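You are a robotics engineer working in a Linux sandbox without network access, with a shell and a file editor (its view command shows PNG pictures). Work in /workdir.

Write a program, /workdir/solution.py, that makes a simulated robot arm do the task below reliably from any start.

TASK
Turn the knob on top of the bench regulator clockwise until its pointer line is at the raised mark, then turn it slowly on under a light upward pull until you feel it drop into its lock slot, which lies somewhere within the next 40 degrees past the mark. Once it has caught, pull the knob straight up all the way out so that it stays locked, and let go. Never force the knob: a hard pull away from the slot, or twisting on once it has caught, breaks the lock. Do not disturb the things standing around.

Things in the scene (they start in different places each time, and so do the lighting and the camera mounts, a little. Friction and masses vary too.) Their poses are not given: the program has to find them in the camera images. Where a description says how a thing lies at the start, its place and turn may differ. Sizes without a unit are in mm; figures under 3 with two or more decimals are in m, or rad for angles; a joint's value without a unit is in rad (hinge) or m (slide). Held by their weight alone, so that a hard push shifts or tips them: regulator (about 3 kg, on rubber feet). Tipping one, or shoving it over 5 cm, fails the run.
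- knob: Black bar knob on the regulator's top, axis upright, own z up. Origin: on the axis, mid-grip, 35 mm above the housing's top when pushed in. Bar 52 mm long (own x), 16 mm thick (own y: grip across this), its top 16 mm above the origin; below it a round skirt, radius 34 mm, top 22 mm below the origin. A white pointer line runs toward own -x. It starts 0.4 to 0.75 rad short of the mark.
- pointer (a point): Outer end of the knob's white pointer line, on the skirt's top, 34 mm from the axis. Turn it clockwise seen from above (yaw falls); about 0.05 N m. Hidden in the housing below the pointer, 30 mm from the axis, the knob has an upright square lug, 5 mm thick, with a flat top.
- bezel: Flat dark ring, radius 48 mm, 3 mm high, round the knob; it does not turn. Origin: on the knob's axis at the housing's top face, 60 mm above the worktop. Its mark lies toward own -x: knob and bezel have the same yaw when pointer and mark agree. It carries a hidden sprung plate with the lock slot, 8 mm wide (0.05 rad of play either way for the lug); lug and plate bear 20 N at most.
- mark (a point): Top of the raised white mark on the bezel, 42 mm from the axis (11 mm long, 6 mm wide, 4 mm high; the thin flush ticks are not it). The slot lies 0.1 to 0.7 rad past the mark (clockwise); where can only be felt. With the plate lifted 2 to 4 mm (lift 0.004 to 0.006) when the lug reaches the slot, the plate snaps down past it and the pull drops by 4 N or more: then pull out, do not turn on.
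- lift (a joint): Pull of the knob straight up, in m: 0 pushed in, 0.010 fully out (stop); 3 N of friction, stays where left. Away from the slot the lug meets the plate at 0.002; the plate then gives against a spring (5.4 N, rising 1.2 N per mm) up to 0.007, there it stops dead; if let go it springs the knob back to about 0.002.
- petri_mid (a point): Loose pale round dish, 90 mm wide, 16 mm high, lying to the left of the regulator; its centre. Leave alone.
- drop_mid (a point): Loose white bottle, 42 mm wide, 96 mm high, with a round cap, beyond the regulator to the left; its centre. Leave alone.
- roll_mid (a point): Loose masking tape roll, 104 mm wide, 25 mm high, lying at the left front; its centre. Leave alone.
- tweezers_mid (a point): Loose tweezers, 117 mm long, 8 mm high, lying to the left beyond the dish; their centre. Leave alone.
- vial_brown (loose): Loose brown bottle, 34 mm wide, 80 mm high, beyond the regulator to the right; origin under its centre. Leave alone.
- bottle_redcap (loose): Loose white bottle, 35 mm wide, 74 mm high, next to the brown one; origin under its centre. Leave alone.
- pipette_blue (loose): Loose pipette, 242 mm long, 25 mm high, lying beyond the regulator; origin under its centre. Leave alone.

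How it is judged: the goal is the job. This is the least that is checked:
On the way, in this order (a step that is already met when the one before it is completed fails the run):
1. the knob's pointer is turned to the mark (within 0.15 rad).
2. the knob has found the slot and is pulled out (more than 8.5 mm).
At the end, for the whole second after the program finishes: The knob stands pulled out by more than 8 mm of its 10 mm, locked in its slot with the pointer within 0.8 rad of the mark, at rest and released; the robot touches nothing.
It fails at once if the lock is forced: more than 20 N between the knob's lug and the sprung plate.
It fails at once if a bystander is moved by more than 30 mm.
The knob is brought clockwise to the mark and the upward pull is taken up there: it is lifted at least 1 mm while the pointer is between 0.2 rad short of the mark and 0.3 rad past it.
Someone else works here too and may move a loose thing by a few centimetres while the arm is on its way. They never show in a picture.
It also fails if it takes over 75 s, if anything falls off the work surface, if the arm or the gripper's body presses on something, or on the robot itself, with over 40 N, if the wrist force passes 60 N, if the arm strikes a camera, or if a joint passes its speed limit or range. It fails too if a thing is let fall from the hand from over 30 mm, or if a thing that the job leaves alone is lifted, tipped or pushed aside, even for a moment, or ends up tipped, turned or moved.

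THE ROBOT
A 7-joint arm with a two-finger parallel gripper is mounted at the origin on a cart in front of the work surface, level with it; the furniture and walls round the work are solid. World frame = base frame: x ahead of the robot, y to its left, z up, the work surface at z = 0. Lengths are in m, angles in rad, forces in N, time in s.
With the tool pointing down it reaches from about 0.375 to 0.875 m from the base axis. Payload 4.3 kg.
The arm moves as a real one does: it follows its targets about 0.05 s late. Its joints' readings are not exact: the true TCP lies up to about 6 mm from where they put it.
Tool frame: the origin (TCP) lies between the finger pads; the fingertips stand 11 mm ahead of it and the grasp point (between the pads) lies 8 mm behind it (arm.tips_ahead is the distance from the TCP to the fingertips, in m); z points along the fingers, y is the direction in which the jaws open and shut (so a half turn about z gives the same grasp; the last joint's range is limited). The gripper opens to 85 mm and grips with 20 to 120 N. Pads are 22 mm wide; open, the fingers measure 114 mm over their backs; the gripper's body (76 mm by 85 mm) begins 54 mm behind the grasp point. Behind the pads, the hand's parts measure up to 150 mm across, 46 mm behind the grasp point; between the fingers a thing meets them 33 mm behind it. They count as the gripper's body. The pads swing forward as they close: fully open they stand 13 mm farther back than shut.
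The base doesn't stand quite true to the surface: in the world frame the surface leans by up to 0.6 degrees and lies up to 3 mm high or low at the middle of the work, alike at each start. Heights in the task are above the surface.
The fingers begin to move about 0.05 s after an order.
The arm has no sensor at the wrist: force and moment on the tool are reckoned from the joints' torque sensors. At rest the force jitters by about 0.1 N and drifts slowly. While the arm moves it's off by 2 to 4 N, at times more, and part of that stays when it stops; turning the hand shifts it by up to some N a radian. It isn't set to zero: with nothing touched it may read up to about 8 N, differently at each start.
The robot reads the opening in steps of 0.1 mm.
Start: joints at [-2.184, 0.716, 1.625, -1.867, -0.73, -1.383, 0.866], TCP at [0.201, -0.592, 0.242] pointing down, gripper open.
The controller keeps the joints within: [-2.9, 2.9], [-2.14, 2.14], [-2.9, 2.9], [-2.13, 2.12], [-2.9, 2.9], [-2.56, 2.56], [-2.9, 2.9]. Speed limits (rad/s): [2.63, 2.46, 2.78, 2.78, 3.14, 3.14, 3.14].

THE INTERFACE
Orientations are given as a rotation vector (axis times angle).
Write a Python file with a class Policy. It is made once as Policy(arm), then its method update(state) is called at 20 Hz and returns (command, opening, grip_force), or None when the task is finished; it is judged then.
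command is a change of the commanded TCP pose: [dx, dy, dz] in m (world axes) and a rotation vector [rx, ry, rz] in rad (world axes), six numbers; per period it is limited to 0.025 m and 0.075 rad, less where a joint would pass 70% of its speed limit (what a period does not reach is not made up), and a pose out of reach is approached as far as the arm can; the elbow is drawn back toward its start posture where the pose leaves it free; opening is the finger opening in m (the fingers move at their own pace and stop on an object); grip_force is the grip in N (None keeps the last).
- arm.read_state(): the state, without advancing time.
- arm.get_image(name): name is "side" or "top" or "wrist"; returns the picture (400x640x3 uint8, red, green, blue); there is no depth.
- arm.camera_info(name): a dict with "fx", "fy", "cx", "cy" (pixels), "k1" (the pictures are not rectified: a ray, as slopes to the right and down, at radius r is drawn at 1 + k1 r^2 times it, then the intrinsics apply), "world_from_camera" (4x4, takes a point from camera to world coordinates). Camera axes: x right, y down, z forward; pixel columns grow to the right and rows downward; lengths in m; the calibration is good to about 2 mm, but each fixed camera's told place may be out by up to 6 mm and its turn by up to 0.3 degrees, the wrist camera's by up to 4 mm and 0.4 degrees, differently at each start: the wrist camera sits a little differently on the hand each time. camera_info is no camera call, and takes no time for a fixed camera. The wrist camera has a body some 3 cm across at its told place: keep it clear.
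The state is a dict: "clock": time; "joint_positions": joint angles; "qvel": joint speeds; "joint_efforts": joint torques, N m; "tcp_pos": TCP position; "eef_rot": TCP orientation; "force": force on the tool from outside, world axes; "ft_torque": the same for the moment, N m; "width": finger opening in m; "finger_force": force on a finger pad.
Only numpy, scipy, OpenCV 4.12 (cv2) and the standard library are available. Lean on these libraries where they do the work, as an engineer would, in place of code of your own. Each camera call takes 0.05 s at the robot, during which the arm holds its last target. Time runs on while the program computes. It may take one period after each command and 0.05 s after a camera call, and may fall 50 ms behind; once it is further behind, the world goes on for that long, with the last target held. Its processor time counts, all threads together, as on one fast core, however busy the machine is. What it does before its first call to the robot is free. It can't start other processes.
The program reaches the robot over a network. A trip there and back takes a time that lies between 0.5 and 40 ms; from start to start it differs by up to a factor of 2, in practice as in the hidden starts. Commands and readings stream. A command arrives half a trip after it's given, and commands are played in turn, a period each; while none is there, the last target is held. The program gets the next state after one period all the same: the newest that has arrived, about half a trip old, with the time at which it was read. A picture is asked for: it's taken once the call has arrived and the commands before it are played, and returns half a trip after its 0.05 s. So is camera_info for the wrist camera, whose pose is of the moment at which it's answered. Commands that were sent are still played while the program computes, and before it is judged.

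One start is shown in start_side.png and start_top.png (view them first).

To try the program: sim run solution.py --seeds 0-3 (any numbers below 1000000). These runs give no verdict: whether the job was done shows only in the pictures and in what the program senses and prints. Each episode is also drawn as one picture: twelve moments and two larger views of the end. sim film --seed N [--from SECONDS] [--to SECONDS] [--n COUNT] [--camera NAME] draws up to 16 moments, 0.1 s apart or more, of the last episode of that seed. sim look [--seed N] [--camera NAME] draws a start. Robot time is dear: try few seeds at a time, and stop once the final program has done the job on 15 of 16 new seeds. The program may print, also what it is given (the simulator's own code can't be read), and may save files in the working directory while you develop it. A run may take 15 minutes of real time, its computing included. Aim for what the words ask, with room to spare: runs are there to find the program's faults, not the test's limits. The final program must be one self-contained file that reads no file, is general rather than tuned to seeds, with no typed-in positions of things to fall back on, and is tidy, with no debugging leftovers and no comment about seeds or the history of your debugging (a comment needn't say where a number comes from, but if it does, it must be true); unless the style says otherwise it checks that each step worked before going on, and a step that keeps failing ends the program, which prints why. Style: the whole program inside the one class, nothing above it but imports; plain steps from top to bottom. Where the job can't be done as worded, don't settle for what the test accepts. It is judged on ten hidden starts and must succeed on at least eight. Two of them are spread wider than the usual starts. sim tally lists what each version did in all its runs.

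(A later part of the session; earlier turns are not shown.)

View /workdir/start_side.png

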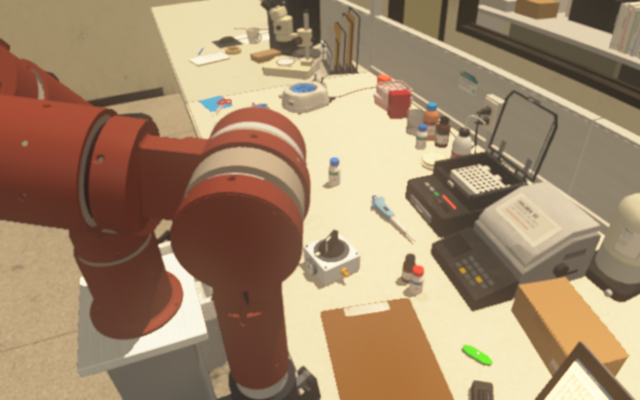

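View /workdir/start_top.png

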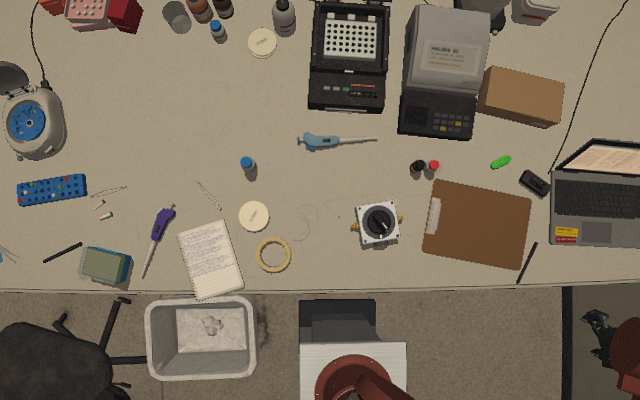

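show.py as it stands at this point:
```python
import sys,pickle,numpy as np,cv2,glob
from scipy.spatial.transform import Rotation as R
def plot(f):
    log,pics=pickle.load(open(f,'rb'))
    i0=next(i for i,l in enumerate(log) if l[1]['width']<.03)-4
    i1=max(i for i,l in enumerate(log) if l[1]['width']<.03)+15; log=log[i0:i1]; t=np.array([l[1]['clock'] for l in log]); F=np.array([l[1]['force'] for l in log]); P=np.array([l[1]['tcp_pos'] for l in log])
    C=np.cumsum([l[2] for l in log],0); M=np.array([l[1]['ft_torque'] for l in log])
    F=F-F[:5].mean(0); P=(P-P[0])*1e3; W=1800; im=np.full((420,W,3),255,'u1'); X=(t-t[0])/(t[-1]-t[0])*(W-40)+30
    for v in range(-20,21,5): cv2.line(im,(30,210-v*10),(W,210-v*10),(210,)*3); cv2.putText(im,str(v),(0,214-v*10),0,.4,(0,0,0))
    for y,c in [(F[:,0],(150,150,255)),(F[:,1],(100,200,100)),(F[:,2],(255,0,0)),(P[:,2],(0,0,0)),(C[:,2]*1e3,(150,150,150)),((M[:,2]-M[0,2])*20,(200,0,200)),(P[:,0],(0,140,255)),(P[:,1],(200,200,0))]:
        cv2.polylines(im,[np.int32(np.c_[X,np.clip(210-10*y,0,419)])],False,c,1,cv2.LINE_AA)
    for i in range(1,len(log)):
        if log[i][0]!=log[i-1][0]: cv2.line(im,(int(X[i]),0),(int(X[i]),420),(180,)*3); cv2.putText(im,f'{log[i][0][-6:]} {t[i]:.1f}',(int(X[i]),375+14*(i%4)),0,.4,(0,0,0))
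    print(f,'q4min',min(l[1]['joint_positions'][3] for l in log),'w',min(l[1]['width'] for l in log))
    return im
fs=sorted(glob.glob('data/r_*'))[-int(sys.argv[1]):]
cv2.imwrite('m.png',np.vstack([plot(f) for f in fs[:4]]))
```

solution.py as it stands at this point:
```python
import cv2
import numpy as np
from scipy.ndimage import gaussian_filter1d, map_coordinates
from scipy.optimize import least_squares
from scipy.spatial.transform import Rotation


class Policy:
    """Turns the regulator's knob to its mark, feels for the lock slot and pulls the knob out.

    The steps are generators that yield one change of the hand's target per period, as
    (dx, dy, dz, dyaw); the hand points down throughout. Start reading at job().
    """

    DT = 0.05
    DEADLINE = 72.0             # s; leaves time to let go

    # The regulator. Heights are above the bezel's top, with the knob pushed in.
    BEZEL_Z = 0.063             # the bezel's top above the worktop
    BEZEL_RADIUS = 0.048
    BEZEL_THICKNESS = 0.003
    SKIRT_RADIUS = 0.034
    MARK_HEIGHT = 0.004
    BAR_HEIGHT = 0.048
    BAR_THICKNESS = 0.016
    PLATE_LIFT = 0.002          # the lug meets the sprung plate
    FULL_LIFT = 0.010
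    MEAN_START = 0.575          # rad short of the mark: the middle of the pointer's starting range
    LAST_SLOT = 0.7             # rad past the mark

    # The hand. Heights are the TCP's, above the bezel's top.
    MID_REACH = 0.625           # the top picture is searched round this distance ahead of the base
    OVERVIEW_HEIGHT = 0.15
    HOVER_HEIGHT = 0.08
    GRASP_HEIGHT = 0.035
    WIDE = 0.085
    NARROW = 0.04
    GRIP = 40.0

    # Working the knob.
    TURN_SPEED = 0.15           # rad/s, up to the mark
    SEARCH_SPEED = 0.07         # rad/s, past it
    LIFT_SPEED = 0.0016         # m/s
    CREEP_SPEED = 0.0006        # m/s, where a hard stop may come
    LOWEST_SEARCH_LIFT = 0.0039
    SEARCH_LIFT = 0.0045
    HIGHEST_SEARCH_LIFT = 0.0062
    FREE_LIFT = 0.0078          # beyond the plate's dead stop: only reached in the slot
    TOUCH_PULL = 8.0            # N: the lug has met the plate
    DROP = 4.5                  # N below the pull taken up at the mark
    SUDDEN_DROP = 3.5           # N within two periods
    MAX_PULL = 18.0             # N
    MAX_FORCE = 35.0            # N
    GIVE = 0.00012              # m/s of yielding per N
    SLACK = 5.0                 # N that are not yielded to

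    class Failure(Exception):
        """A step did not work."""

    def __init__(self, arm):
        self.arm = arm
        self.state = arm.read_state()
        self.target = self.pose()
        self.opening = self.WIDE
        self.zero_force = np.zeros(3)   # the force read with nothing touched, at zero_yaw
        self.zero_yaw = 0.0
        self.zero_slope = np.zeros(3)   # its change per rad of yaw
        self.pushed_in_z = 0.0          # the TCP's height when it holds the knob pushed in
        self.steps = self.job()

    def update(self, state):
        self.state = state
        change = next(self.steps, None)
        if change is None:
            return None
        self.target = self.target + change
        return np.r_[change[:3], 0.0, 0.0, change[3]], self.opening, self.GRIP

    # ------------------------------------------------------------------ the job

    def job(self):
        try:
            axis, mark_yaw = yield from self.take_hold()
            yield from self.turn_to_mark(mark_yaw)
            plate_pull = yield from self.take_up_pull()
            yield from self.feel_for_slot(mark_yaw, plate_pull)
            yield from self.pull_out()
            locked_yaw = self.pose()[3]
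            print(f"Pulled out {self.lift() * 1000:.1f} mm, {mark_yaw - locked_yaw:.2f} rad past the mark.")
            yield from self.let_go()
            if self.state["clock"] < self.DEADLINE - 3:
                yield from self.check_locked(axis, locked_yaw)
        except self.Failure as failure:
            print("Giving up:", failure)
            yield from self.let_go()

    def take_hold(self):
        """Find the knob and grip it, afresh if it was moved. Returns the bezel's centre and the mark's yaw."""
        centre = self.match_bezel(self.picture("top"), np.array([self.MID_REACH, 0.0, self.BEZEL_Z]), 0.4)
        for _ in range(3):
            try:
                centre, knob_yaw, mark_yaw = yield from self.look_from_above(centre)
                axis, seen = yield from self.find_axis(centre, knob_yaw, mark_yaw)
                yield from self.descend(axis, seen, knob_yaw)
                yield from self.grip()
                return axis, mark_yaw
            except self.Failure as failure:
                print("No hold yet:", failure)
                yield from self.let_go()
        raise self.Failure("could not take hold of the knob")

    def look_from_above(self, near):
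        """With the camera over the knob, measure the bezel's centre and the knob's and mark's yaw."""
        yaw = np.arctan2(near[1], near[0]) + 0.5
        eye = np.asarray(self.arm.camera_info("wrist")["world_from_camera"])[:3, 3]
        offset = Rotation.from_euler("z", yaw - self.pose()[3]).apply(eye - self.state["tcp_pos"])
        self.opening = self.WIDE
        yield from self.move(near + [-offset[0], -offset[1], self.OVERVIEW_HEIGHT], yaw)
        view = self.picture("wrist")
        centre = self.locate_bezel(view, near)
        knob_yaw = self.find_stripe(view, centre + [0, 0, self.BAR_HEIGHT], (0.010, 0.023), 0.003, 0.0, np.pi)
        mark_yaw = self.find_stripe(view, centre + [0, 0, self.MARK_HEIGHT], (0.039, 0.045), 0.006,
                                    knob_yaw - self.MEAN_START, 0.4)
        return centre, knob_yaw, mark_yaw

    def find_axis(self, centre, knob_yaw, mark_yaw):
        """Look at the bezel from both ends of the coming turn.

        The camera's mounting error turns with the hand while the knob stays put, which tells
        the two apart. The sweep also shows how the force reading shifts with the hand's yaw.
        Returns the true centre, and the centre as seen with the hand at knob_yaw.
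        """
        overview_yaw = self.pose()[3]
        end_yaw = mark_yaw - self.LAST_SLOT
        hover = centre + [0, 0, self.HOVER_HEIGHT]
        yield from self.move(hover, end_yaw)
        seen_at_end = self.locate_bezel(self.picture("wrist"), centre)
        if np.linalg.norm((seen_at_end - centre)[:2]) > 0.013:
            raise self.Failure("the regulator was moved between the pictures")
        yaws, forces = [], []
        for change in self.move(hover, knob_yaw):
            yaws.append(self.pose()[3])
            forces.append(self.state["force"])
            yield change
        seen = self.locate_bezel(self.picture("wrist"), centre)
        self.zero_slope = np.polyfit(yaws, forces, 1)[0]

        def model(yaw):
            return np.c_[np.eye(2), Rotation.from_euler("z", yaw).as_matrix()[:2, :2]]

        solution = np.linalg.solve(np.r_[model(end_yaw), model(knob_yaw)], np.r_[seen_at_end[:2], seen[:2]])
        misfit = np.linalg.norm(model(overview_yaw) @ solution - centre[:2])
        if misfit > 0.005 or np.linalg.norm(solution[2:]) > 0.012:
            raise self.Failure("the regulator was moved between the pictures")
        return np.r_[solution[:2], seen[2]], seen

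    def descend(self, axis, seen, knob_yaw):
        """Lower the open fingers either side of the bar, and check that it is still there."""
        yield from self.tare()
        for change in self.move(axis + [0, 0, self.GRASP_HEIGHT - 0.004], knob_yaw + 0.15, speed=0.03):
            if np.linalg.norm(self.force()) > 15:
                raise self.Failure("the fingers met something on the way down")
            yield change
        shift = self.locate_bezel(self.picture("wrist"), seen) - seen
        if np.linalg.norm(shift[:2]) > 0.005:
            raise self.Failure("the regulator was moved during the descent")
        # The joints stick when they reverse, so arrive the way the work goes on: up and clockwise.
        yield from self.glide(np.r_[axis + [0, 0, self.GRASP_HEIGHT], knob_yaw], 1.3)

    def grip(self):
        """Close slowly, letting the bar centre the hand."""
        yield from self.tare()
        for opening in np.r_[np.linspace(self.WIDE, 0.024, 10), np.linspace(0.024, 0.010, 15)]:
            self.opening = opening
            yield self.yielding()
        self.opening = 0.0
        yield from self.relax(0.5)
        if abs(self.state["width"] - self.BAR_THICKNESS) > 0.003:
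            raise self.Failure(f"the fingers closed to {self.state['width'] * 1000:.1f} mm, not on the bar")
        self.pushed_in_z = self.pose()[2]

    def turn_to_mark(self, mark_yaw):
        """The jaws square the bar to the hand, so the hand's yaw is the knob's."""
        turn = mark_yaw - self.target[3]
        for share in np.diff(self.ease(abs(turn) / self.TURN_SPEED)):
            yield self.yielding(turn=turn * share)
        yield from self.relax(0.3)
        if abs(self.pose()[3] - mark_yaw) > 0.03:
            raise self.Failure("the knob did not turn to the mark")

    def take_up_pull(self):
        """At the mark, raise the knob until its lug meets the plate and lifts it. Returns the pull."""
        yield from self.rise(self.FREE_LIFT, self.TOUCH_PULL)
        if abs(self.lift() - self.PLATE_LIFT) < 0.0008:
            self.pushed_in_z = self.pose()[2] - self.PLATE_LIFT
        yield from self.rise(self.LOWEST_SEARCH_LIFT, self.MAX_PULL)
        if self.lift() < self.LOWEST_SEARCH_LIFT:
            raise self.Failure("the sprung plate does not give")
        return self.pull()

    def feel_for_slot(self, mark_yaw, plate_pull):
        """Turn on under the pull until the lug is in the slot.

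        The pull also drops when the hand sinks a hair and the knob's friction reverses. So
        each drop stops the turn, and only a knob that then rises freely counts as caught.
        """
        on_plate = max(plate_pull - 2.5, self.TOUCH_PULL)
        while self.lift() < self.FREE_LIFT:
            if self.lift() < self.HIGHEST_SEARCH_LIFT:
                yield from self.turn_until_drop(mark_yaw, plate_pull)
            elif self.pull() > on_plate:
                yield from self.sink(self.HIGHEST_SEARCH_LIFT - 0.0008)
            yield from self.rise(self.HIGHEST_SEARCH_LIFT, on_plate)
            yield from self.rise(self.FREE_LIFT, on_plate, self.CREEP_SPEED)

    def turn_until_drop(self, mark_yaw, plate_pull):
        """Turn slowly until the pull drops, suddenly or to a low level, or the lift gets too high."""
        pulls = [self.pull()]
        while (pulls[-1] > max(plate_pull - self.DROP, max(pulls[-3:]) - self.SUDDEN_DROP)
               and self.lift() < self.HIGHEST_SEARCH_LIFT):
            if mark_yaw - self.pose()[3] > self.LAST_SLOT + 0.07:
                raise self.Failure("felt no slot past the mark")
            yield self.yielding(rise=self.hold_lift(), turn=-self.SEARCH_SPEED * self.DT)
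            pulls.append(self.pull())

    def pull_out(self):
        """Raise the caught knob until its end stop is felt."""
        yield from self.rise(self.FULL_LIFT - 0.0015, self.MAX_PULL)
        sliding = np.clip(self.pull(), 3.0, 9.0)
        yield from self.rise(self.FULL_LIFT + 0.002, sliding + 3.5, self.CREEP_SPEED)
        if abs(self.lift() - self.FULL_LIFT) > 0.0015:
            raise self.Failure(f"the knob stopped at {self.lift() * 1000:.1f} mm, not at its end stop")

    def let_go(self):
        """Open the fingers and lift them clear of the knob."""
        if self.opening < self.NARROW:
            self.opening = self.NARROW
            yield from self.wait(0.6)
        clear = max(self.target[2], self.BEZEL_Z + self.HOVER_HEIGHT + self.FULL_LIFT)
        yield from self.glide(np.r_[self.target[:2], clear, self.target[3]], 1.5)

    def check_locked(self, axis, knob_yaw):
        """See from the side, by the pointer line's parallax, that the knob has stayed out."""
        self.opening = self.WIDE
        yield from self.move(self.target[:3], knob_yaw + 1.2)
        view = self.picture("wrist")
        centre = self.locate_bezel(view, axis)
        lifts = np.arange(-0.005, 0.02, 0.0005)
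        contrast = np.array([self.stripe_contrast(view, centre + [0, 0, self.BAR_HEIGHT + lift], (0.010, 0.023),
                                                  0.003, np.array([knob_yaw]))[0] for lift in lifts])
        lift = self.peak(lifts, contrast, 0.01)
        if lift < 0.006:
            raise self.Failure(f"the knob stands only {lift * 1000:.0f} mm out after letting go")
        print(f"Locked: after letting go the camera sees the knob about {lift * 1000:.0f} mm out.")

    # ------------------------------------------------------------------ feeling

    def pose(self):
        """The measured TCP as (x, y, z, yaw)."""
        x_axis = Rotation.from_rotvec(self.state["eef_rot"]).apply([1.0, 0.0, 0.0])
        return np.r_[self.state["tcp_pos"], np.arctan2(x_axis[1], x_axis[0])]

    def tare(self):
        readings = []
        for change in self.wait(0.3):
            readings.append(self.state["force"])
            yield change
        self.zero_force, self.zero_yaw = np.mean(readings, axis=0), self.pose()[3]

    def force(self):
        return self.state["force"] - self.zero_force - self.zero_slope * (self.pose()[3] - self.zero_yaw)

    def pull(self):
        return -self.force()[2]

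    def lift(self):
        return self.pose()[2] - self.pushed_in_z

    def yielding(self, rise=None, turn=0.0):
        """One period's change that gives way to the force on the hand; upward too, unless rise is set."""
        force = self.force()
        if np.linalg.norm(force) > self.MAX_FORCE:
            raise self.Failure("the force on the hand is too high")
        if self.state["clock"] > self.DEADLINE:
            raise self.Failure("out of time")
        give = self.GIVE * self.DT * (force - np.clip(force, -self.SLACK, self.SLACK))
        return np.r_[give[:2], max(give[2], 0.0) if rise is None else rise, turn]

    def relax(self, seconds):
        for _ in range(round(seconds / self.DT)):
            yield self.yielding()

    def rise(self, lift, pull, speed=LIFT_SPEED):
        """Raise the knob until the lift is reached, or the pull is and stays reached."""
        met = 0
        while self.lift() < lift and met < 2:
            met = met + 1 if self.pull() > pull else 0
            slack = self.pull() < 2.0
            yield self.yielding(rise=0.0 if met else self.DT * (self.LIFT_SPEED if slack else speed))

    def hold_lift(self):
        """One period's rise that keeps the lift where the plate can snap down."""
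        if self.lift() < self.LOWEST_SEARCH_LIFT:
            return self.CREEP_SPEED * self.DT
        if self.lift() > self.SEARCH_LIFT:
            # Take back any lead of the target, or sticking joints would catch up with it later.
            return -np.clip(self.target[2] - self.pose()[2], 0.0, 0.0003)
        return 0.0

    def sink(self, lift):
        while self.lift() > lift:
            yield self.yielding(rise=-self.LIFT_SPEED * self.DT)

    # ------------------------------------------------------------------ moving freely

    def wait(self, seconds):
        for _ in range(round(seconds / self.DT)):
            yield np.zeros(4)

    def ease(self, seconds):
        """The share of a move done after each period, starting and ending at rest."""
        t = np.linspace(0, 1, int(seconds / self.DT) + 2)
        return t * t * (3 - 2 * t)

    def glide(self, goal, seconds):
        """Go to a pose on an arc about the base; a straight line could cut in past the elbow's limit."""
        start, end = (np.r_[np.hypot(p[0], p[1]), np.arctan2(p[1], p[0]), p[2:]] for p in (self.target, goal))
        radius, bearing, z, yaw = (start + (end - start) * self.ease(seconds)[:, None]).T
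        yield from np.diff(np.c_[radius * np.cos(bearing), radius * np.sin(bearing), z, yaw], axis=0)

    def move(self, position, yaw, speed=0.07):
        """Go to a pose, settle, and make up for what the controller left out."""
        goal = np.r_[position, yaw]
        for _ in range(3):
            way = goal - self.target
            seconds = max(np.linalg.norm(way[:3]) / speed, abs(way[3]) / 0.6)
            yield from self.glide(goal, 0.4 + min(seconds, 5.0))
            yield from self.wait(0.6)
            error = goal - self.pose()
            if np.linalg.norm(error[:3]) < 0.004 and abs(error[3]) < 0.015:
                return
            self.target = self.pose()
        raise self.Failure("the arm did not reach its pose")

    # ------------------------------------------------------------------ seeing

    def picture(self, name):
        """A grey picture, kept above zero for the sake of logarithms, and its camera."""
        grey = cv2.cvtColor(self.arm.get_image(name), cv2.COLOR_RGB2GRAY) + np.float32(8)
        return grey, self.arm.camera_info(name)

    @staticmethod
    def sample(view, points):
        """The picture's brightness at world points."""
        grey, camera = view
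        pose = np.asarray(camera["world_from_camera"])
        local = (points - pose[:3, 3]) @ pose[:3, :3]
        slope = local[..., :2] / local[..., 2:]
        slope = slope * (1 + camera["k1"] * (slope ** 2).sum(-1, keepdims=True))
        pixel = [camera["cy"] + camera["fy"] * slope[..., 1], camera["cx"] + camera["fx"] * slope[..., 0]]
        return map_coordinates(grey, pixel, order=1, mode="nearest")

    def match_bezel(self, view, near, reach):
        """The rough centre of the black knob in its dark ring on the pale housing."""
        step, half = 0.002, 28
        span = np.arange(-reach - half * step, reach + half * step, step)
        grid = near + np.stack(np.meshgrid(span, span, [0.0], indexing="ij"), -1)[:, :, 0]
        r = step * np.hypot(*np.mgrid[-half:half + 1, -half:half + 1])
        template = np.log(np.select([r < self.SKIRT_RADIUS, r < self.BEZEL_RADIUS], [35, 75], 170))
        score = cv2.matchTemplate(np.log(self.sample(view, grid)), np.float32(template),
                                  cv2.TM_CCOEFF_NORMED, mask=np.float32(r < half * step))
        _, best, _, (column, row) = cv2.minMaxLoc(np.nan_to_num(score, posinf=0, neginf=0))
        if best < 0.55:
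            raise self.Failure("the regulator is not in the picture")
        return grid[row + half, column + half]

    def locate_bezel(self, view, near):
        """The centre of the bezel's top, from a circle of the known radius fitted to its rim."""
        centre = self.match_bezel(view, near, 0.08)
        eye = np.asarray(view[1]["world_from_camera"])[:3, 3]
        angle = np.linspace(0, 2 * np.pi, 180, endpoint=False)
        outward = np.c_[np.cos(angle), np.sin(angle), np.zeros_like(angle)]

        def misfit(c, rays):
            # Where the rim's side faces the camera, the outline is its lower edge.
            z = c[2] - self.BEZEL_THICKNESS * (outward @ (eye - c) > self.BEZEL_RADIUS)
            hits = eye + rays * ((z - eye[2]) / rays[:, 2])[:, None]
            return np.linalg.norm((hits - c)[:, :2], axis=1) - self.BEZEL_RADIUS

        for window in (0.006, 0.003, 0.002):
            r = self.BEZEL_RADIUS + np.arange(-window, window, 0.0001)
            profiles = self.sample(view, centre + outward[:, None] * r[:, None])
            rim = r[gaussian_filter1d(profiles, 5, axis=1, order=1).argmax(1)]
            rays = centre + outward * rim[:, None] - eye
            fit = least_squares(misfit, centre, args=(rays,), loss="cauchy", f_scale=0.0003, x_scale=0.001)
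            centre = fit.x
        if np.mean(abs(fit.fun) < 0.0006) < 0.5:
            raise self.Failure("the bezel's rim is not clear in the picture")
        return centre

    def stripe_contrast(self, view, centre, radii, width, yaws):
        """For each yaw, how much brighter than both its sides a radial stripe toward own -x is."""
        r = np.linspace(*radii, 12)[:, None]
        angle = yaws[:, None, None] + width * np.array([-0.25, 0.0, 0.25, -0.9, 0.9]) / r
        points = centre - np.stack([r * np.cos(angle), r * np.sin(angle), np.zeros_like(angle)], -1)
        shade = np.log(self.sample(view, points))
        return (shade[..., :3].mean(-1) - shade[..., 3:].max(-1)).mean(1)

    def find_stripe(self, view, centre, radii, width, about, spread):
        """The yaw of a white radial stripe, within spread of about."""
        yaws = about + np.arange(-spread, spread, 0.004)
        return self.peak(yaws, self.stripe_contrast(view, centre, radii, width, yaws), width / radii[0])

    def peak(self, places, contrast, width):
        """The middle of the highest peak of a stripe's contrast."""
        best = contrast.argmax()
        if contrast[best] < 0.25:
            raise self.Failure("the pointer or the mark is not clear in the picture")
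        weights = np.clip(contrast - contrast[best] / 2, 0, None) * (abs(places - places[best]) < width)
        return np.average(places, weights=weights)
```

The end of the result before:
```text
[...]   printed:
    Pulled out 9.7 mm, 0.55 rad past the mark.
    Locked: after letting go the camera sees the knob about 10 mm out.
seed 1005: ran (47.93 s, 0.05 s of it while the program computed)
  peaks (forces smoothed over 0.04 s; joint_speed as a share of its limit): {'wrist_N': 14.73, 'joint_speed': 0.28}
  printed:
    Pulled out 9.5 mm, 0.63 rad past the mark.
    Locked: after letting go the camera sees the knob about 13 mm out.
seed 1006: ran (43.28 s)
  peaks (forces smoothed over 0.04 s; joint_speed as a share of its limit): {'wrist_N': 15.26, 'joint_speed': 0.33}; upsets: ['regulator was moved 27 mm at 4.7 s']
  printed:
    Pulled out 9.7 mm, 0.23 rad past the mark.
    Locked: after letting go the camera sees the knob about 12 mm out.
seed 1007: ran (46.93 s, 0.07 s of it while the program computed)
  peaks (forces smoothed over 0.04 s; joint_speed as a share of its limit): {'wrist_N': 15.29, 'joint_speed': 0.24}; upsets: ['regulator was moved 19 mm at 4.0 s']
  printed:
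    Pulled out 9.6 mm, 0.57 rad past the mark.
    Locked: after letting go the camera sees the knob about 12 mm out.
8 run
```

```bash
cd /workdir; cat solution.py wrap.txt > dev.py; sim run dev.py --seeds 1003-1004 | grep -v drawn; cat > t8.py <<'E'
import cv2,numpy as np,pickle,glob
for f in sorted(glob.glob('data/r_*'))[-2:]:
    log,pics=pickle.load(open(f,'rb'))
    if min(l[1]['width'] for l in log)>.03:
        print(f,[(round(p[3]['clock'],1),p[3]['tcp_pos'].round(3)) for p in pics])
        cv2.imwrite('m2.png',np.vstack([np.hstack([p[1] for p in pics[1:3]]),np.hstack([p[1] for p in pics[3:5]])])*1.3)
    else:
        import re; exec(open('show.py').read().split('fs=')[0]); cv2.imwrite('m.png',plot(f))
E
python3 t8.py
```

View /workdir/m2.png

View /workdir/m.png

```text
seed 1003: ran (48.19 s, 0.06 s of it while the program computed)
  peaks (forces smoothed over 0.04 s; joint_speed as a share of its limit): {'wrist_N': 1.13, 'joint_speed': 0.43}; upsets: ['regulator was moved 34 mm at 3.9 s']
  printed:
    No hold yet: the bezel's rim is not clear in the picture
    No hold yet: the bezel's rim is not clear in the picture
    No hold yet: the bezel's rim is not clear in the picture
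    Giving up: could not take hold of the knob
    /workdir/data/r_1799220067.483.pk
seed 1004: ran (63.23 s, 0.05 s of it while the program computed)
  peaks (forces smoothed over 0.04 s; joint_speed as a share of its limit): {'wrist_N': 15.65, 'joint_speed': 0.32}; upsets: ['regulator was moved 32 mm at 4.3 s']
  printed:
    Pulled out 9.7 mm, 0.55 rad past the mark.
    Locked: after letting go the camera sees the knob about 10 mm out.
    /workdir/data/r_1799220067.566.pk
2 run
data/r_1799220067.483.pk [(0.0, array([ 0.201, -0.592,  0.242])), (6.2, array([0.433, 0.072, 0.213])), (9.6, array([0.475, 0.125, 0.138])), (12.9, array([0.476, 0.125, 0.139])), (15.9, array([0.477, 0.125, 0.09 ])), (19.9, array([0.413, 0.095, 0.209])), (23.4, array([0.475, 0.124, 0.138])), (26.8, array([0.475, 0.124, 0.138])), (29.8, array([0.477, 0.125, 0.09 ])), (33.8, array([0.413, 0.094, 0.208])), (37.3, array([0.475, 0.124, 0.138])), (40.6, array([0.475, 0.124, 0.138])), (43.7, array([0.477, 0.125, 0.09 ]))]
data/r_1799220067.566.pk q4min -2.1018960716152693 w 0.015093
[ WARN:0@0.036] global loadsave.cpp:1063 imwrite_ Unsupported depth image for selected encoder is fallbacked to CV_8U.
```

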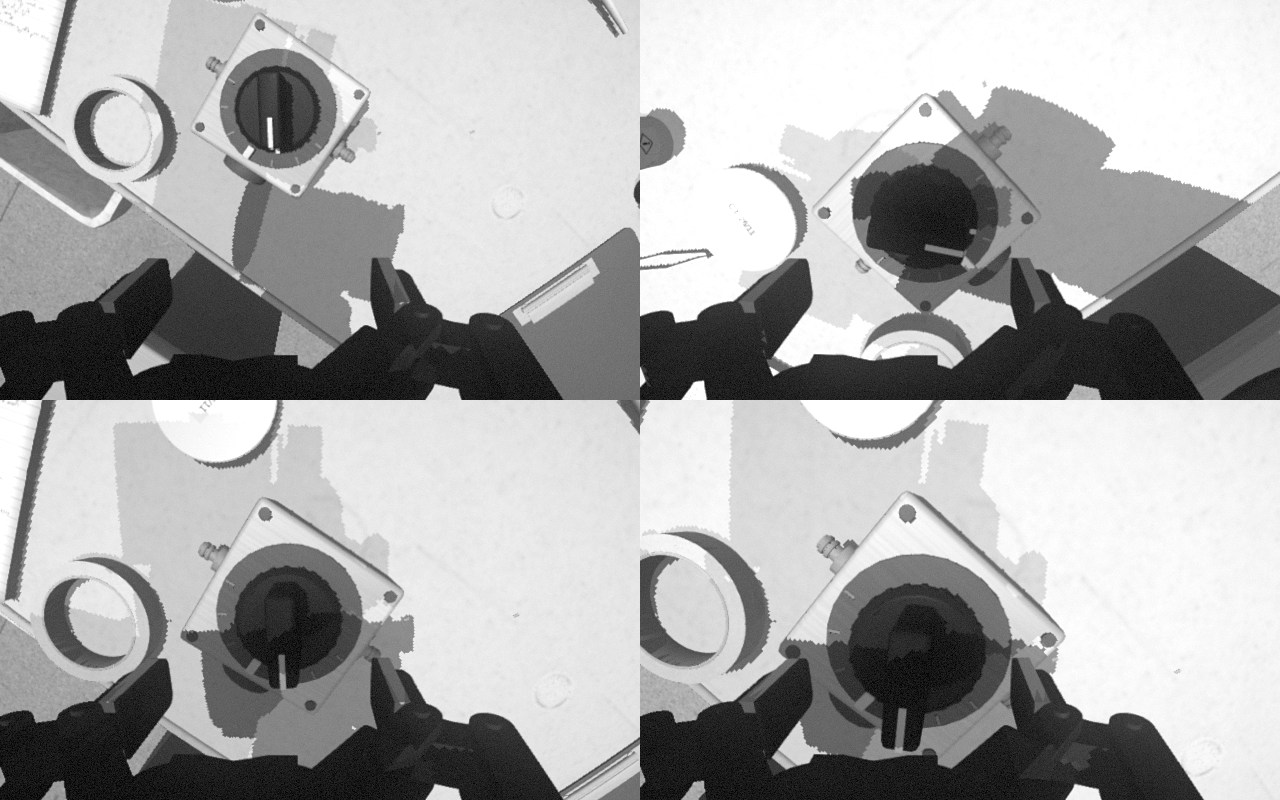

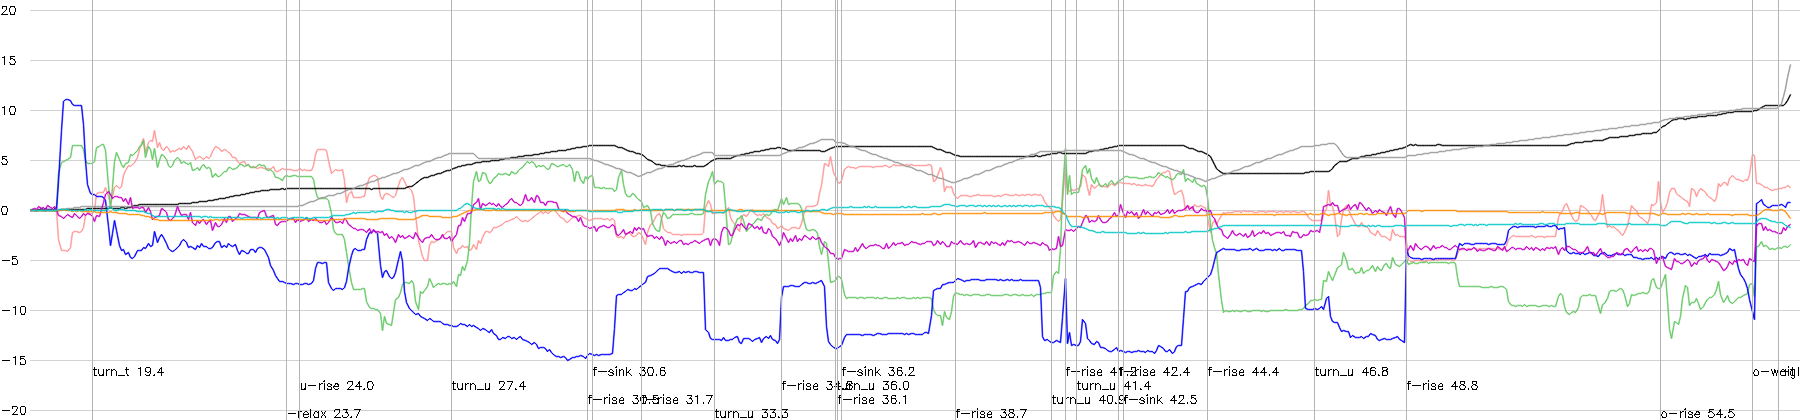

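```bash
cd /workdir; cp solution.py old.py; python3 - <<'E'
s=open('solution.py').read()
def rep(a,b):
    global s
    assert s.count(a)==1,a
    s=s.replace(a,b)
rep('''        for window in (0.006, 0.003, 0.002):
''','''        # Shadows pull the rough centre aside; the step in brightness across the rim survives them.
        span = np.arange(-0.016, 0.017, 0.002)
        tries = centre + np.stack(np.meshgrid(span, span, [0.0]), -1).reshape(-1, 1, 3)
        inside, outside = (np.log(self.sample(view, tries + outward[::3] * (self.BEZEL_RADIUS + side)))
                           for side in (-0.002, 0.002))
        centre = tries[np.clip(outside - inside, -0.4, 0.4).mean(1).argmax(), 0]

        for window in (0.004, 0.003, 0.002):
''')
rep('''            yield from self.rise(self.HIGHEST_SEARCH_LIFT, on_plate)
            yield from self.rise(self.FREE_LIFT, on_plate, self.CREEP_SPEED)
''','''            yield from self.rise(self.FREE_LIFT, on_plate)
''')
rep('''        pulls = [self.pull()]
''','''        pulls = [self.pull()]
        highest = max(self.lift(), self.SEARCH_LIFT)
''')
rep('''            yield self.yielding(rise=self.hold_lift(), turn=-self.SEARCH_SPEED * self.DT)
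''','''            rise = self.hold_lift(highest)
            highest = max(highest, self.lift())
            yield self.yielding(rise=rise, turn=-self.SEARCH_SPEED * self.DT)
''')
rep("def hold_lift(self):","def hold_lift(self, highest):")
rep('''            # Take back any lead of the target, or sticking joints would catch up with it later.
            return -np.clip(self.target[2] - self.pose()[2], 0.0, 0.0003)
''','''            # Sticking joints make the hand drift up: take back what it gains, and the target's lead.
            return -np.clip(max(self.lift() - highest, self.target[2] - self.pose()[2]), 0.0, 0.0003)
''')
rep("# m/s, where a hard stop may come","# m/s, up to the end stop")
open('solution.py','w').write(s)
E
cat > t9.py <<'E'
import numpy as np,pickle,glob,time
import solution,old
np.set_printoptions(precision=1,suppress=True)
p=solution.Policy.__new__(solution.Policy); o=old.Policy.__new__(old.Policy); n=0; out=[]
ls=solution.least_squares; last={}
def spy(*a,**k):
    last['f']=ls(*a,**k); return last['f']
solution.least_squares=spy
for f in sorted(glob.glob('data/r_*')):
    pics=pickle.load(open(f,'rb'))[1]
    c=p.match_bezel((pics[0][1]+np.float32(8),pics[0][2]),np.array([.625,0,.063]),.4)
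    for q in pics[1:]:
        v=(q[1]+np.float32(8),q[2]); m=p.match_bezel(v,c,.08); t=time.process_time(); c2=p.locate_bezel(v,c); t=time.process_time()-t
        inl=np.mean(abs(last['f'].fun)<.0006)
        try: d=np.linalg.norm(o.locate_bezel(v,c)-c2)*1e3
        except Exception: d=99
        out.append((np.linalg.norm((m-c2)[:2])*1e3,inl,d,t,q[3]['tcp_pos'][2])); c=c2
out=np.array(out); print(len(out),out.min(0).round(3).tolist(),out.max(0).round(3).tolist()); print(out[np.argsort(-out[:,0])[:12]].round(3).tolist())
E
python3 t9.py
```

```text
118 [0.119, 0.883, 0.0, 0.016, 0.086] [13.44, 0.994, 99.0, 0.027, 0.213]
[[13.44, 0.911, 99.0, 0.02, 0.09], [11.628, 0.922, 99.0, 0.018, 0.09], [11.622, 0.933, 99.0, 0.019, 0.09], [2.603, 0.989, 0.003, 0.019, 0.142], [2.603, 0.989, 0.003, 0.022, 0.142], [2.58, 0.95, 0.002, 0.018, 0.141], [2.58, 0.95, 0.002, 0.02, 0.141], [2.551, 0.989, 0.003, 0.019, 0.14], [2.283, 0.944, 0.006, 0.02, 0.095], [2.273, 0.906, 0.004, 0.02, 0.092], [2.096, 0.933, 0.003, 0.021, 0.14], [1.956, 0.933, 0.002, 0.019, 0.154]]
```

```bash
cd /workdir; sed -i 's/np.arange(-0.016, 0.017, 0.002)/np.arange(-0.024, 0.025, 0.002)/' solution.py; python3 t9.py | head -1; cat solution.py wrap.txt > dev.py; sim run dev.py --seeds 1003-1004 | grep -v drawn; python3 show.py 2
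```

View /workdir/m.png

```text
118 [0.119, 0.883, 0.0, 0.02, 0.086] [13.44, 0.994, 99.0, 0.031, 0.213]
seed 1003: ran (52.18 s, 0.11 s of it while the program computed)
  peaks (forces smoothed over 0.04 s; joint_speed as a share of its limit): {'wrist_N': 15.78, 'joint_speed': 0.43}; upsets: ['regulator was moved 34 mm at 3.9 s']
  printed:
    Pulled out 9.7 mm, 0.46 rad past the mark.
    Locked: after letting go the camera sees the knob about 10 mm out.
    /workdir/data/r_1799220320.794.pk
seed 1004: ran (59.08 s, 0.11 s of it while the program computed)
  peaks (forces smoothed over 0.04 s; joint_speed as a share of its limit): {'wrist_N': 15.62, 'joint_speed': 0.32}; upsets: ['regulator was moved 32 mm at 4.4 s']
  printed:
    Pulled out 9.7 mm, 0.56 rad past the mark.
    Locked: after letting go the camera sees the knob about 10 mm out.
    /workdir/data/r_1799220331.755.pk
2 run
data/r_1799220320.794.pk q4min -2.0916885664884273 w 0.01521
data/r_1799220331.755.pk q4min -2.1018794482271286 w 0.015093
```

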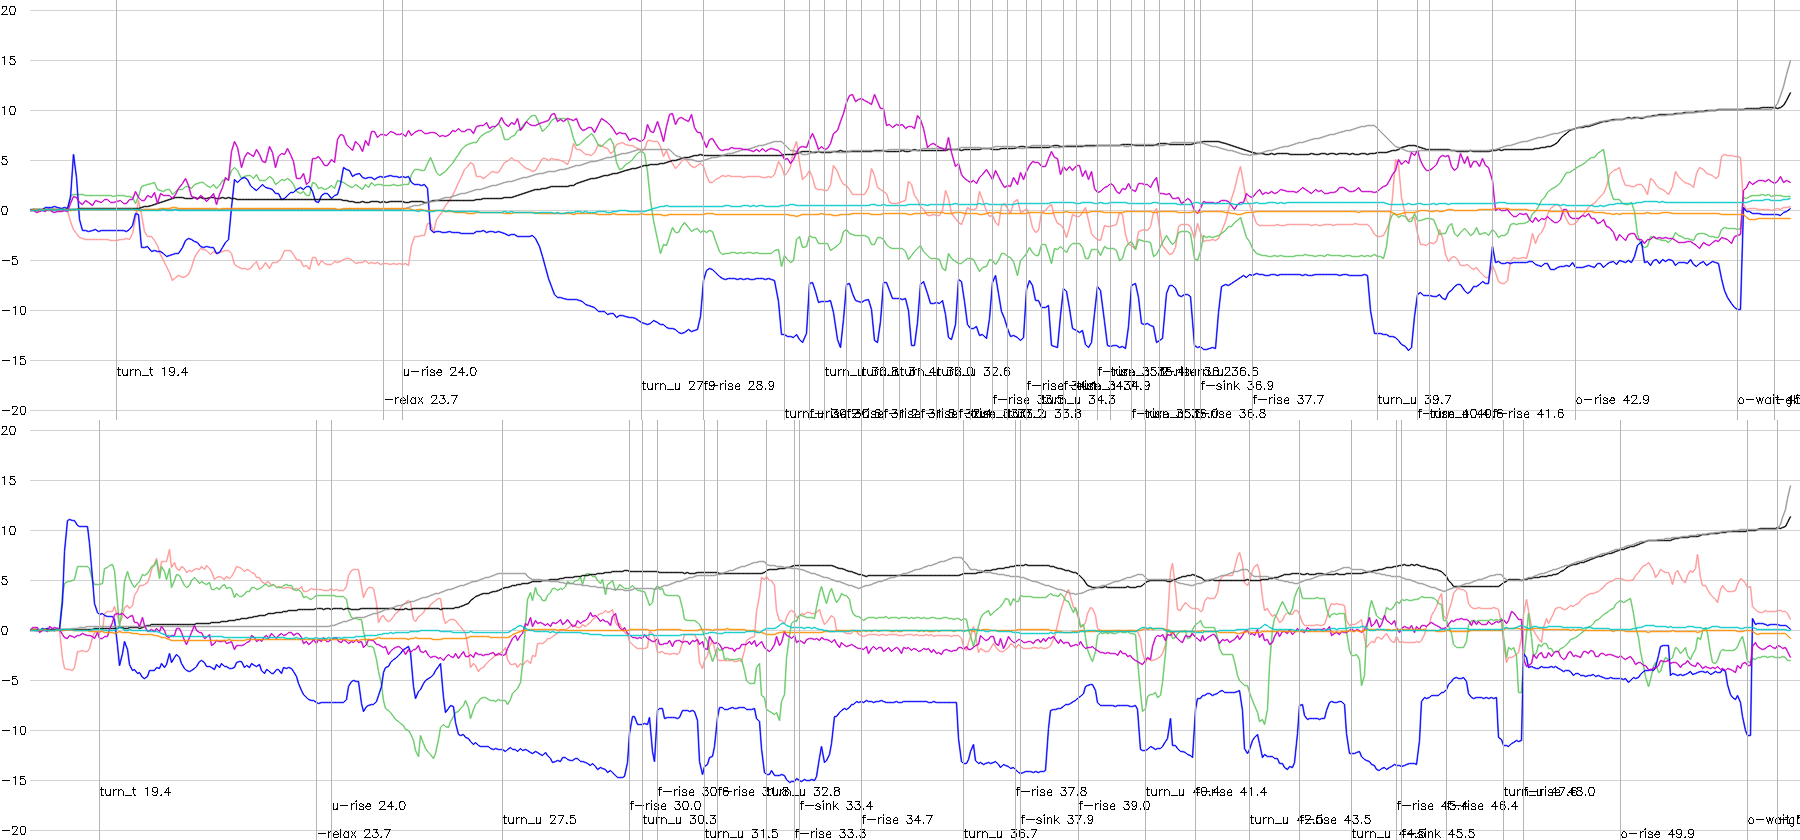

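```bash
cd /workdir; python3 - <<'E'
s=open('solution.py').read()
def rep(a,b):
    global s
    assert s.count(a)==1,a
    s=s.replace(a,b)
rep("    DROP = 4.5 ","    DROP = 3.5 ")
rep("SUDDEN_DROP = 3.5 ","SUDDEN_DROP = 3.0 ")
rep("plate_pull - 2.5,","plate_pull - 2.0,")
rep('''take back what it gains, and the target's lead.
            return -np.clip(max(self.lift() - highest, self.target[2] - self.pose()[2]), 0.0, 0.0003)
''','''take back what it gains, and any large lead.
            lead = self.target[2] - self.pose()[2]
            return -np.clip(max(self.lift() - highest, lead - 0.0004), 0.0, 0.0003)
''')
open('solution.py','w').write(s)
E
sim run solution.py --seeds 2000-2007 | grep -v drawn
```

```text
seed 2000: ran (39.95 s, 0.06 s of it while the program computed)
  peaks (forces smoothed over 0.04 s; joint_speed as a share of its limit): {'wrist_N': 15.18, 'joint_speed': 0.35}; upsets: ['regulator was moved 18 mm at 3.9 s']
  printed:
    Pulled out 9.6 mm, 0.19 rad past the mark.
    Locked: after letting go the camera sees the knob about 11 mm out.
seed 2001: ran (39.54 s, 0.06 s of it while the program computed)
  peaks (forces smoothed over 0.04 s; joint_speed as a share of its limit): {'wrist_N': 14.88, 'joint_speed': 0.28}
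  printed:
    Pulled out 9.6 mm, 0.23 rad past the mark.
    Locked: after letting go the camera sees the knob about 11 mm out.
seed 2002: ran (40.58 s, 0.05 s of it while the program computed)
  peaks (forces smoothed over 0.04 s; joint_speed as a share of its limit): {'wrist_N': 15.9, 'joint_speed': 0.24}
  printed:
    Pulled out 9.7 mm, 0.13 rad past the mark.
    Locked: after letting go the camera sees the knob about 11 mm out.
seed 2003: ran (40.95 s, 0.06 s of it while the program computed)
  peaks (forces smoothed over 0.04 s; joint_speed as a share of its limit): {'wrist_N': 17.43, 'joint_speed': 0.23}
  printed:
    Pulled out 9.6 mm, 0.12 rad past the mark.
    Locked: after letting go the camera sees the knob about 12 mm out.
seed 2004: ran (38.19 s)
  peaks (forces smoothed over 0.04 s; joint_speed as a share of its limit): {'wrist_N': 15.13, 'joint_speed': 0.24}; upsets: ['regulator was moved 35 mm at 3.9 s']
  printed:
    Pulled out 9.6 mm, 0.07 rad past the mark.
    Locked: after letting go the camera sees the knob about 12 mm out.
seed 2005: ran (49.16 s)
  peaks (forces smoothed over 0.04 s; joint_speed as a share of its limit): {'wrist_N': 15.48, 'joint_speed': 0.27}; upsets: ['regulator was moved 27 mm at 6.9 s']
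  printed:
    No hold yet: the regulator was moved between the pictures
    Pulled out 9.5 mm, 0.39 rad past the mark.
    Locked: after letting go the camera sees the knob about 12 mm out.
seed 2006: ran (46.11 s, 0.07 s of it while the program computed)
  peaks (forces smoothed over 0.04 s; joint_speed as a share of its limit): {'wrist_N': 15.99, 'joint_speed': 0.23}; upsets: ['regulator was moved 24 mm at 4.1 s']
  printed:
    Pulled out 9.4 mm, 0.61 rad past the mark.
    Locked: after letting go the camera sees the knob about 12 mm out.
seed 2007: ran (46.13 s, 0.06 s of it while the program computed)
  peaks (forces smoothed over 0.04 s; joint_speed as a share of its limit): {'wrist_N': 15.9, 'joint_speed': 0.41}; upsets: ['regulator was moved 34 mm at 4.0 s']
  printed:
    Pulled out 9.5 mm, 0.40 rad past the mark.
    Locked: after letting go the camera sees the knob about 11 mm out.
8 run
```

```bash
cd /workdir; sim tally; ls -t pics | head -12
```

```text
version 1, probe.py: 4 runs, on seeds 0-3; peak wrist force 0 N, highest fall 0 mm, largest shift of a thing to be left alone 0 mm
version 2, probe.py: 3 runs, on seeds 0-2; peak wrist force 8 N, highest fall 0 mm, largest shift of a thing to be left alone 0 mm
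version 3, dev.py: 3 runs, on seeds 0-1,15; peak wrist force 40 N, highest fall 0 mm, largest shift of a thing to be left alone 0 mm
version 4, dev.py: 3 runs, on seeds 0-2; peak wrist force 21 N, highest fall 0 mm, largest shift of a thing to be left alone 0 mm
version 5, dev.py: 4 runs, on seeds 0-2,15; peak wrist force 25 N, highest fall 0 mm, largest shift of a thing to be left alone 0 mm
version 6, dev.py: 4 runs, on seeds 100-103; peak wrist force 19 N, highest fall 0 mm, largest shift of a thing to be left alone 0 mm
version 7, dev.py: 6 runs, on seeds 101-102,234,254-255,257; peak wrist force 20 N, highest fall 0 mm, largest shift of a thing to be left alone 0 mm
version 8, solution.py: 8 runs, on seeds 1000-1007; peak wrist force 16 N, highest fall 0 mm, largest shift of a thing to be left alone 0 mm
version 9, dev.py: 2 runs, on seeds 1003-1004; peak wrist force 16 N, highest fall 0 mm, largest shift of a thing to be left alone 0 mm
version 10, dev.py: 2 runs, on seeds 1003-1004; peak wrist force 16 N, highest fall 0 mm, largest shift of a thing to be left alone 0 mm
version 11, solution.py as it stands: 8 runs, on seeds 2000-2007; peak wrist force 17 N, highest fall 0 mm, largest shift of a thing to be left alone 0 mm
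film_47_2007.png
film_47_2006.png
film_47_2005.png
film_47_2004.png
film_47_2003.png
film_47_2002.png
film_47_2001.png
film_47_2000.png
film_39_1004.png
film_39_1003.png
film_37_1004.png
film_37_1003.png
```

```bash
cd /workdir; sim run solution.py --seeds 2008-2015 | grep -v drawn; sim tally | tail -1; grep -n -i "dbg\|seed" solution.py
```

View /workdir/pics/film_47_2006.png

```text
seed 2008: ran (44.28 s, 0.05 s of it while the program computed)
  peaks (forces smoothed over 0.04 s; joint_speed as a share of its limit): {'wrist_N': 15.42, 'joint_speed': 0.23}
  printed:
    Pulled out 9.4 mm, 0.50 rad past the mark.
    Locked: after letting go the camera sees the knob about 11 mm out.
seed 2009: ran (39.7 s, 0.05 s of it while the program computed)
  peaks (forces smoothed over 0.04 s; joint_speed as a share of its limit): {'wrist_N': 15.33, 'joint_speed': 0.39}; upsets: ['regulator was moved 31 mm at 3.9 s']
  printed:
    Pulled out 9.7 mm, 0.14 rad past the mark.
    Locked: after letting go the camera sees the knob about 10 mm out.
seed 2010: ran (45.35 s, 0.06 s of it while the program computed)
  peaks (forces smoothed over 0.04 s; joint_speed as a share of its limit): {'wrist_N': 27.62, 'joint_speed': 0.37}
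  printed:
    Pulled out 9.9 mm, 0.33 rad past the mark.
    Locked: after letting go the camera sees the knob about 13 mm out.
seed 2011: ran (48.87 s, 0.06 s of it while the program computed)
  peaks (forces smoothed over 0.04 s; joint_speed as a share of its limit): {'wrist_N': 14.85, 'joint_speed': 0.22}; upsets: ['regulator was moved 30 mm at 7.0 s']
  printed:
    No hold yet: the regulator was moved between the pictures
    Pulled out 9.7 mm, 0.28 rad past the mark.
    Locked: after letting go the camera sees the knob about 12 mm out.
seed 2012: ran (56.04 s, 0.07 s of it while the program computed)
  peaks (forces smoothed over 0.04 s; joint_speed as a share of its limit): {'wrist_N': 16.11, 'joint_speed': 0.44}
  printed:
    Pulled out 9.7 mm, 0.50 rad past the mark.
    Locked: after letting go the camera sees the knob about 10 mm out.
seed 2013: ran (54.77 s, 0.06 s of it while the program computed)
  peaks (forces smoothed over 0.04 s; joint_speed as a share of its limit): {'wrist_N': 15.84, 'joint_speed': 0.45}; upsets: ['regulator was moved 24 mm at 3.8 s']
  printed:
    Pulled out 9.8 mm, 0.37 rad past the mark.
    Locked: after letting go the camera sees the knob about 11 mm out.
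seed 2014: ran (64.33 s, 0.05 s of it while the program computed)
  peaks (forces smoothed over 0.04 s; joint_speed as a share of its limit): {'wrist_N': 16.27, 'joint_speed': 0.38}; upsets: ['regulator was moved 28 mm at 4.2 s']
  printed:
    Pulled out 9.6 mm, 0.63 rad past the mark.
    Locked: after letting go the camera sees the knob about 11 mm out.
seed 2015: ran (37.63 s, 0.06 s of it while the program computed)
  peaks (forces smoothed over 0.04 s; joint_speed as a share of its limit): {'wrist_N': 14.75, 'joint_speed': 0.32}; upsets: ['regulator was moved 31 mm at 4.3 s']
  printed:
    Pulled out 9.7 mm, 0.11 rad past the mark.
    Locked: after letting go the camera sees the knob about 11 mm out.
8 run
version 11, solution.py as it stands: 16 runs, on seeds 2000-2015; peak wrist force 28 N, highest fall 0 mm, largest shift of a thing to be left alone 0 mm
```

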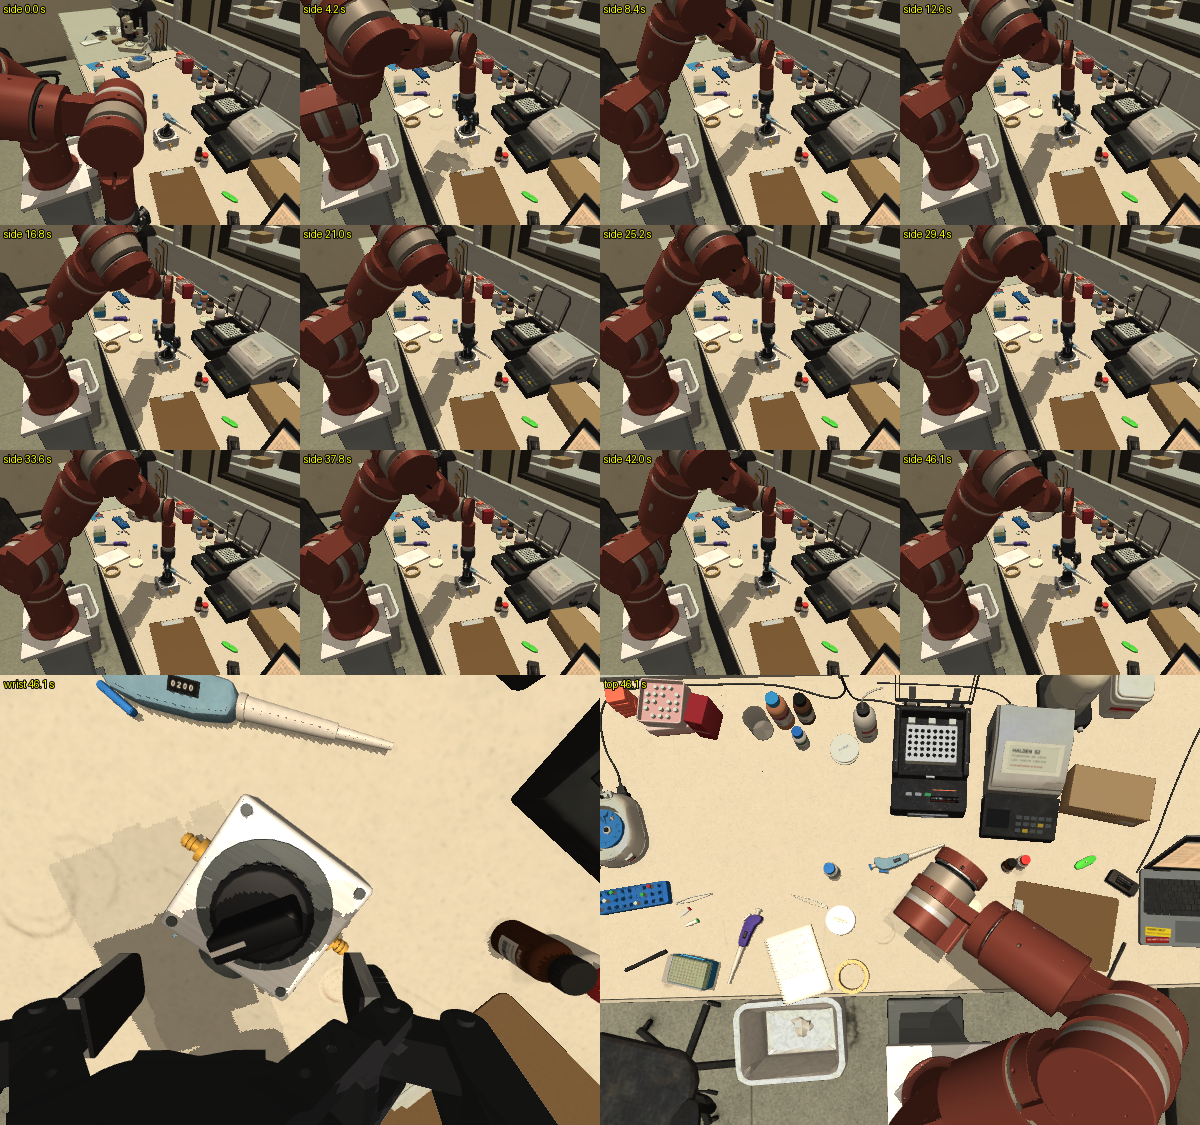

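```bash
cd /workdir; cat solution.py wrap.txt > dev.py; sim run dev.py --seeds 2010 | grep -v drawn; python3 show.py 1; python3 - <<'E'
import pickle,glob,numpy as np
log,_=pickle.load(open(sorted(glob.glob('data/r_*'))[-1],'rb'))
i0=next(i for i,l in enumerate(log) if l[1]['width']<.03)
F=np.array([l[1]['force'] for l in log]); F-=F[i0-4:i0].mean(0); z0=log[i0][1]['tcp_pos'][2]
k=np.linalg.norm(F,axis=1).argmax()
for i in range(k-6,k+6): print(log[i][0],round(log[i][1]['clock'],2),'lift %.2f'%((log[i][1]['tcp_pos'][2]-z0)*1e3),F[i].round(1),round(log[i][1]['width']*1e3,1))
E
```

View /workdir/m.png

```text
seed 2010: ran (45.4 s, 0.11 s of it while the program computed)
  peaks (forces smoothed over 0.04 s; joint_speed as a share of its limit): {'wrist_N': 27.62, 'joint_speed': 0.37}
  printed:
    Pulled out 9.9 mm, 0.33 rad past the mark.
    Locked: after letting go the camera sees the knob about 13 mm out.
    /workdir/data/r_1799220994.643.pk
1 run
data/r_1799220994.643.pk q4min -2.0752301685382637 w 0.01521
pull_o-rise 38.54 lift 9.72 [ 3.6 -2.7 -4.9] 15.2
pull_o-rise 38.59 lift 9.80 [ 2.5 -2.  -5.2] 15.2
pull_o-rise 38.64 lift 9.90 [ 1.1 -1.6 -8.4] 15.2
pull_o-rise 38.69 lift 9.92 [  3.2  -1.9 -11.6] 15.2
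pull_o-rise 38.74 lift 10.04 [  4.8  -2.2 -17.6] 15.2
let_go-wait 38.79 lift 10.14 [  1.    1.8 -26.1] 15.2
let_go-wait 38.84 lift 10.20 [  0.5   2.  -29. ] 15.2
let_go-wait 38.89 lift 10.42 [0.8 2.4 0.5] 17.7
let_go-wait 38.94 lift 10.81 [-0.3  2.  -0. ] 24.8
let_go-wait 38.99 lift 11.36 [-0.2  1.8 -0. ] 32.2
let_go-wait 39.04 lift 11.89 [ 0.1  1.8 -0.1] 39.1
let_go-wait 39.09 lift 12.27 [0.1 2.  0.1] 40.0
```

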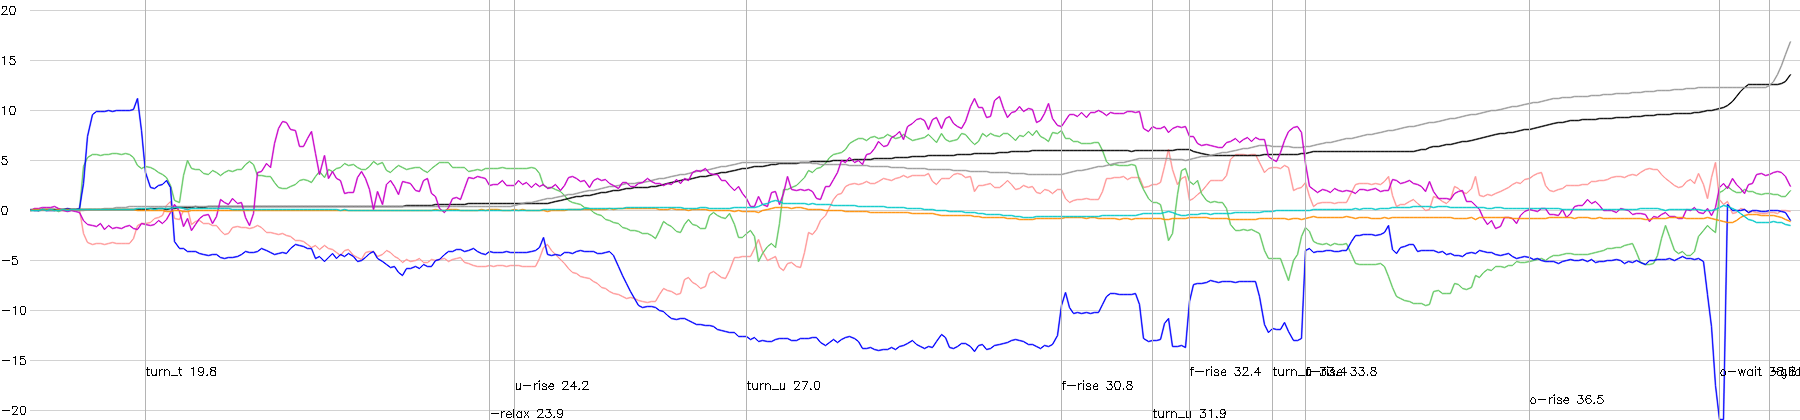

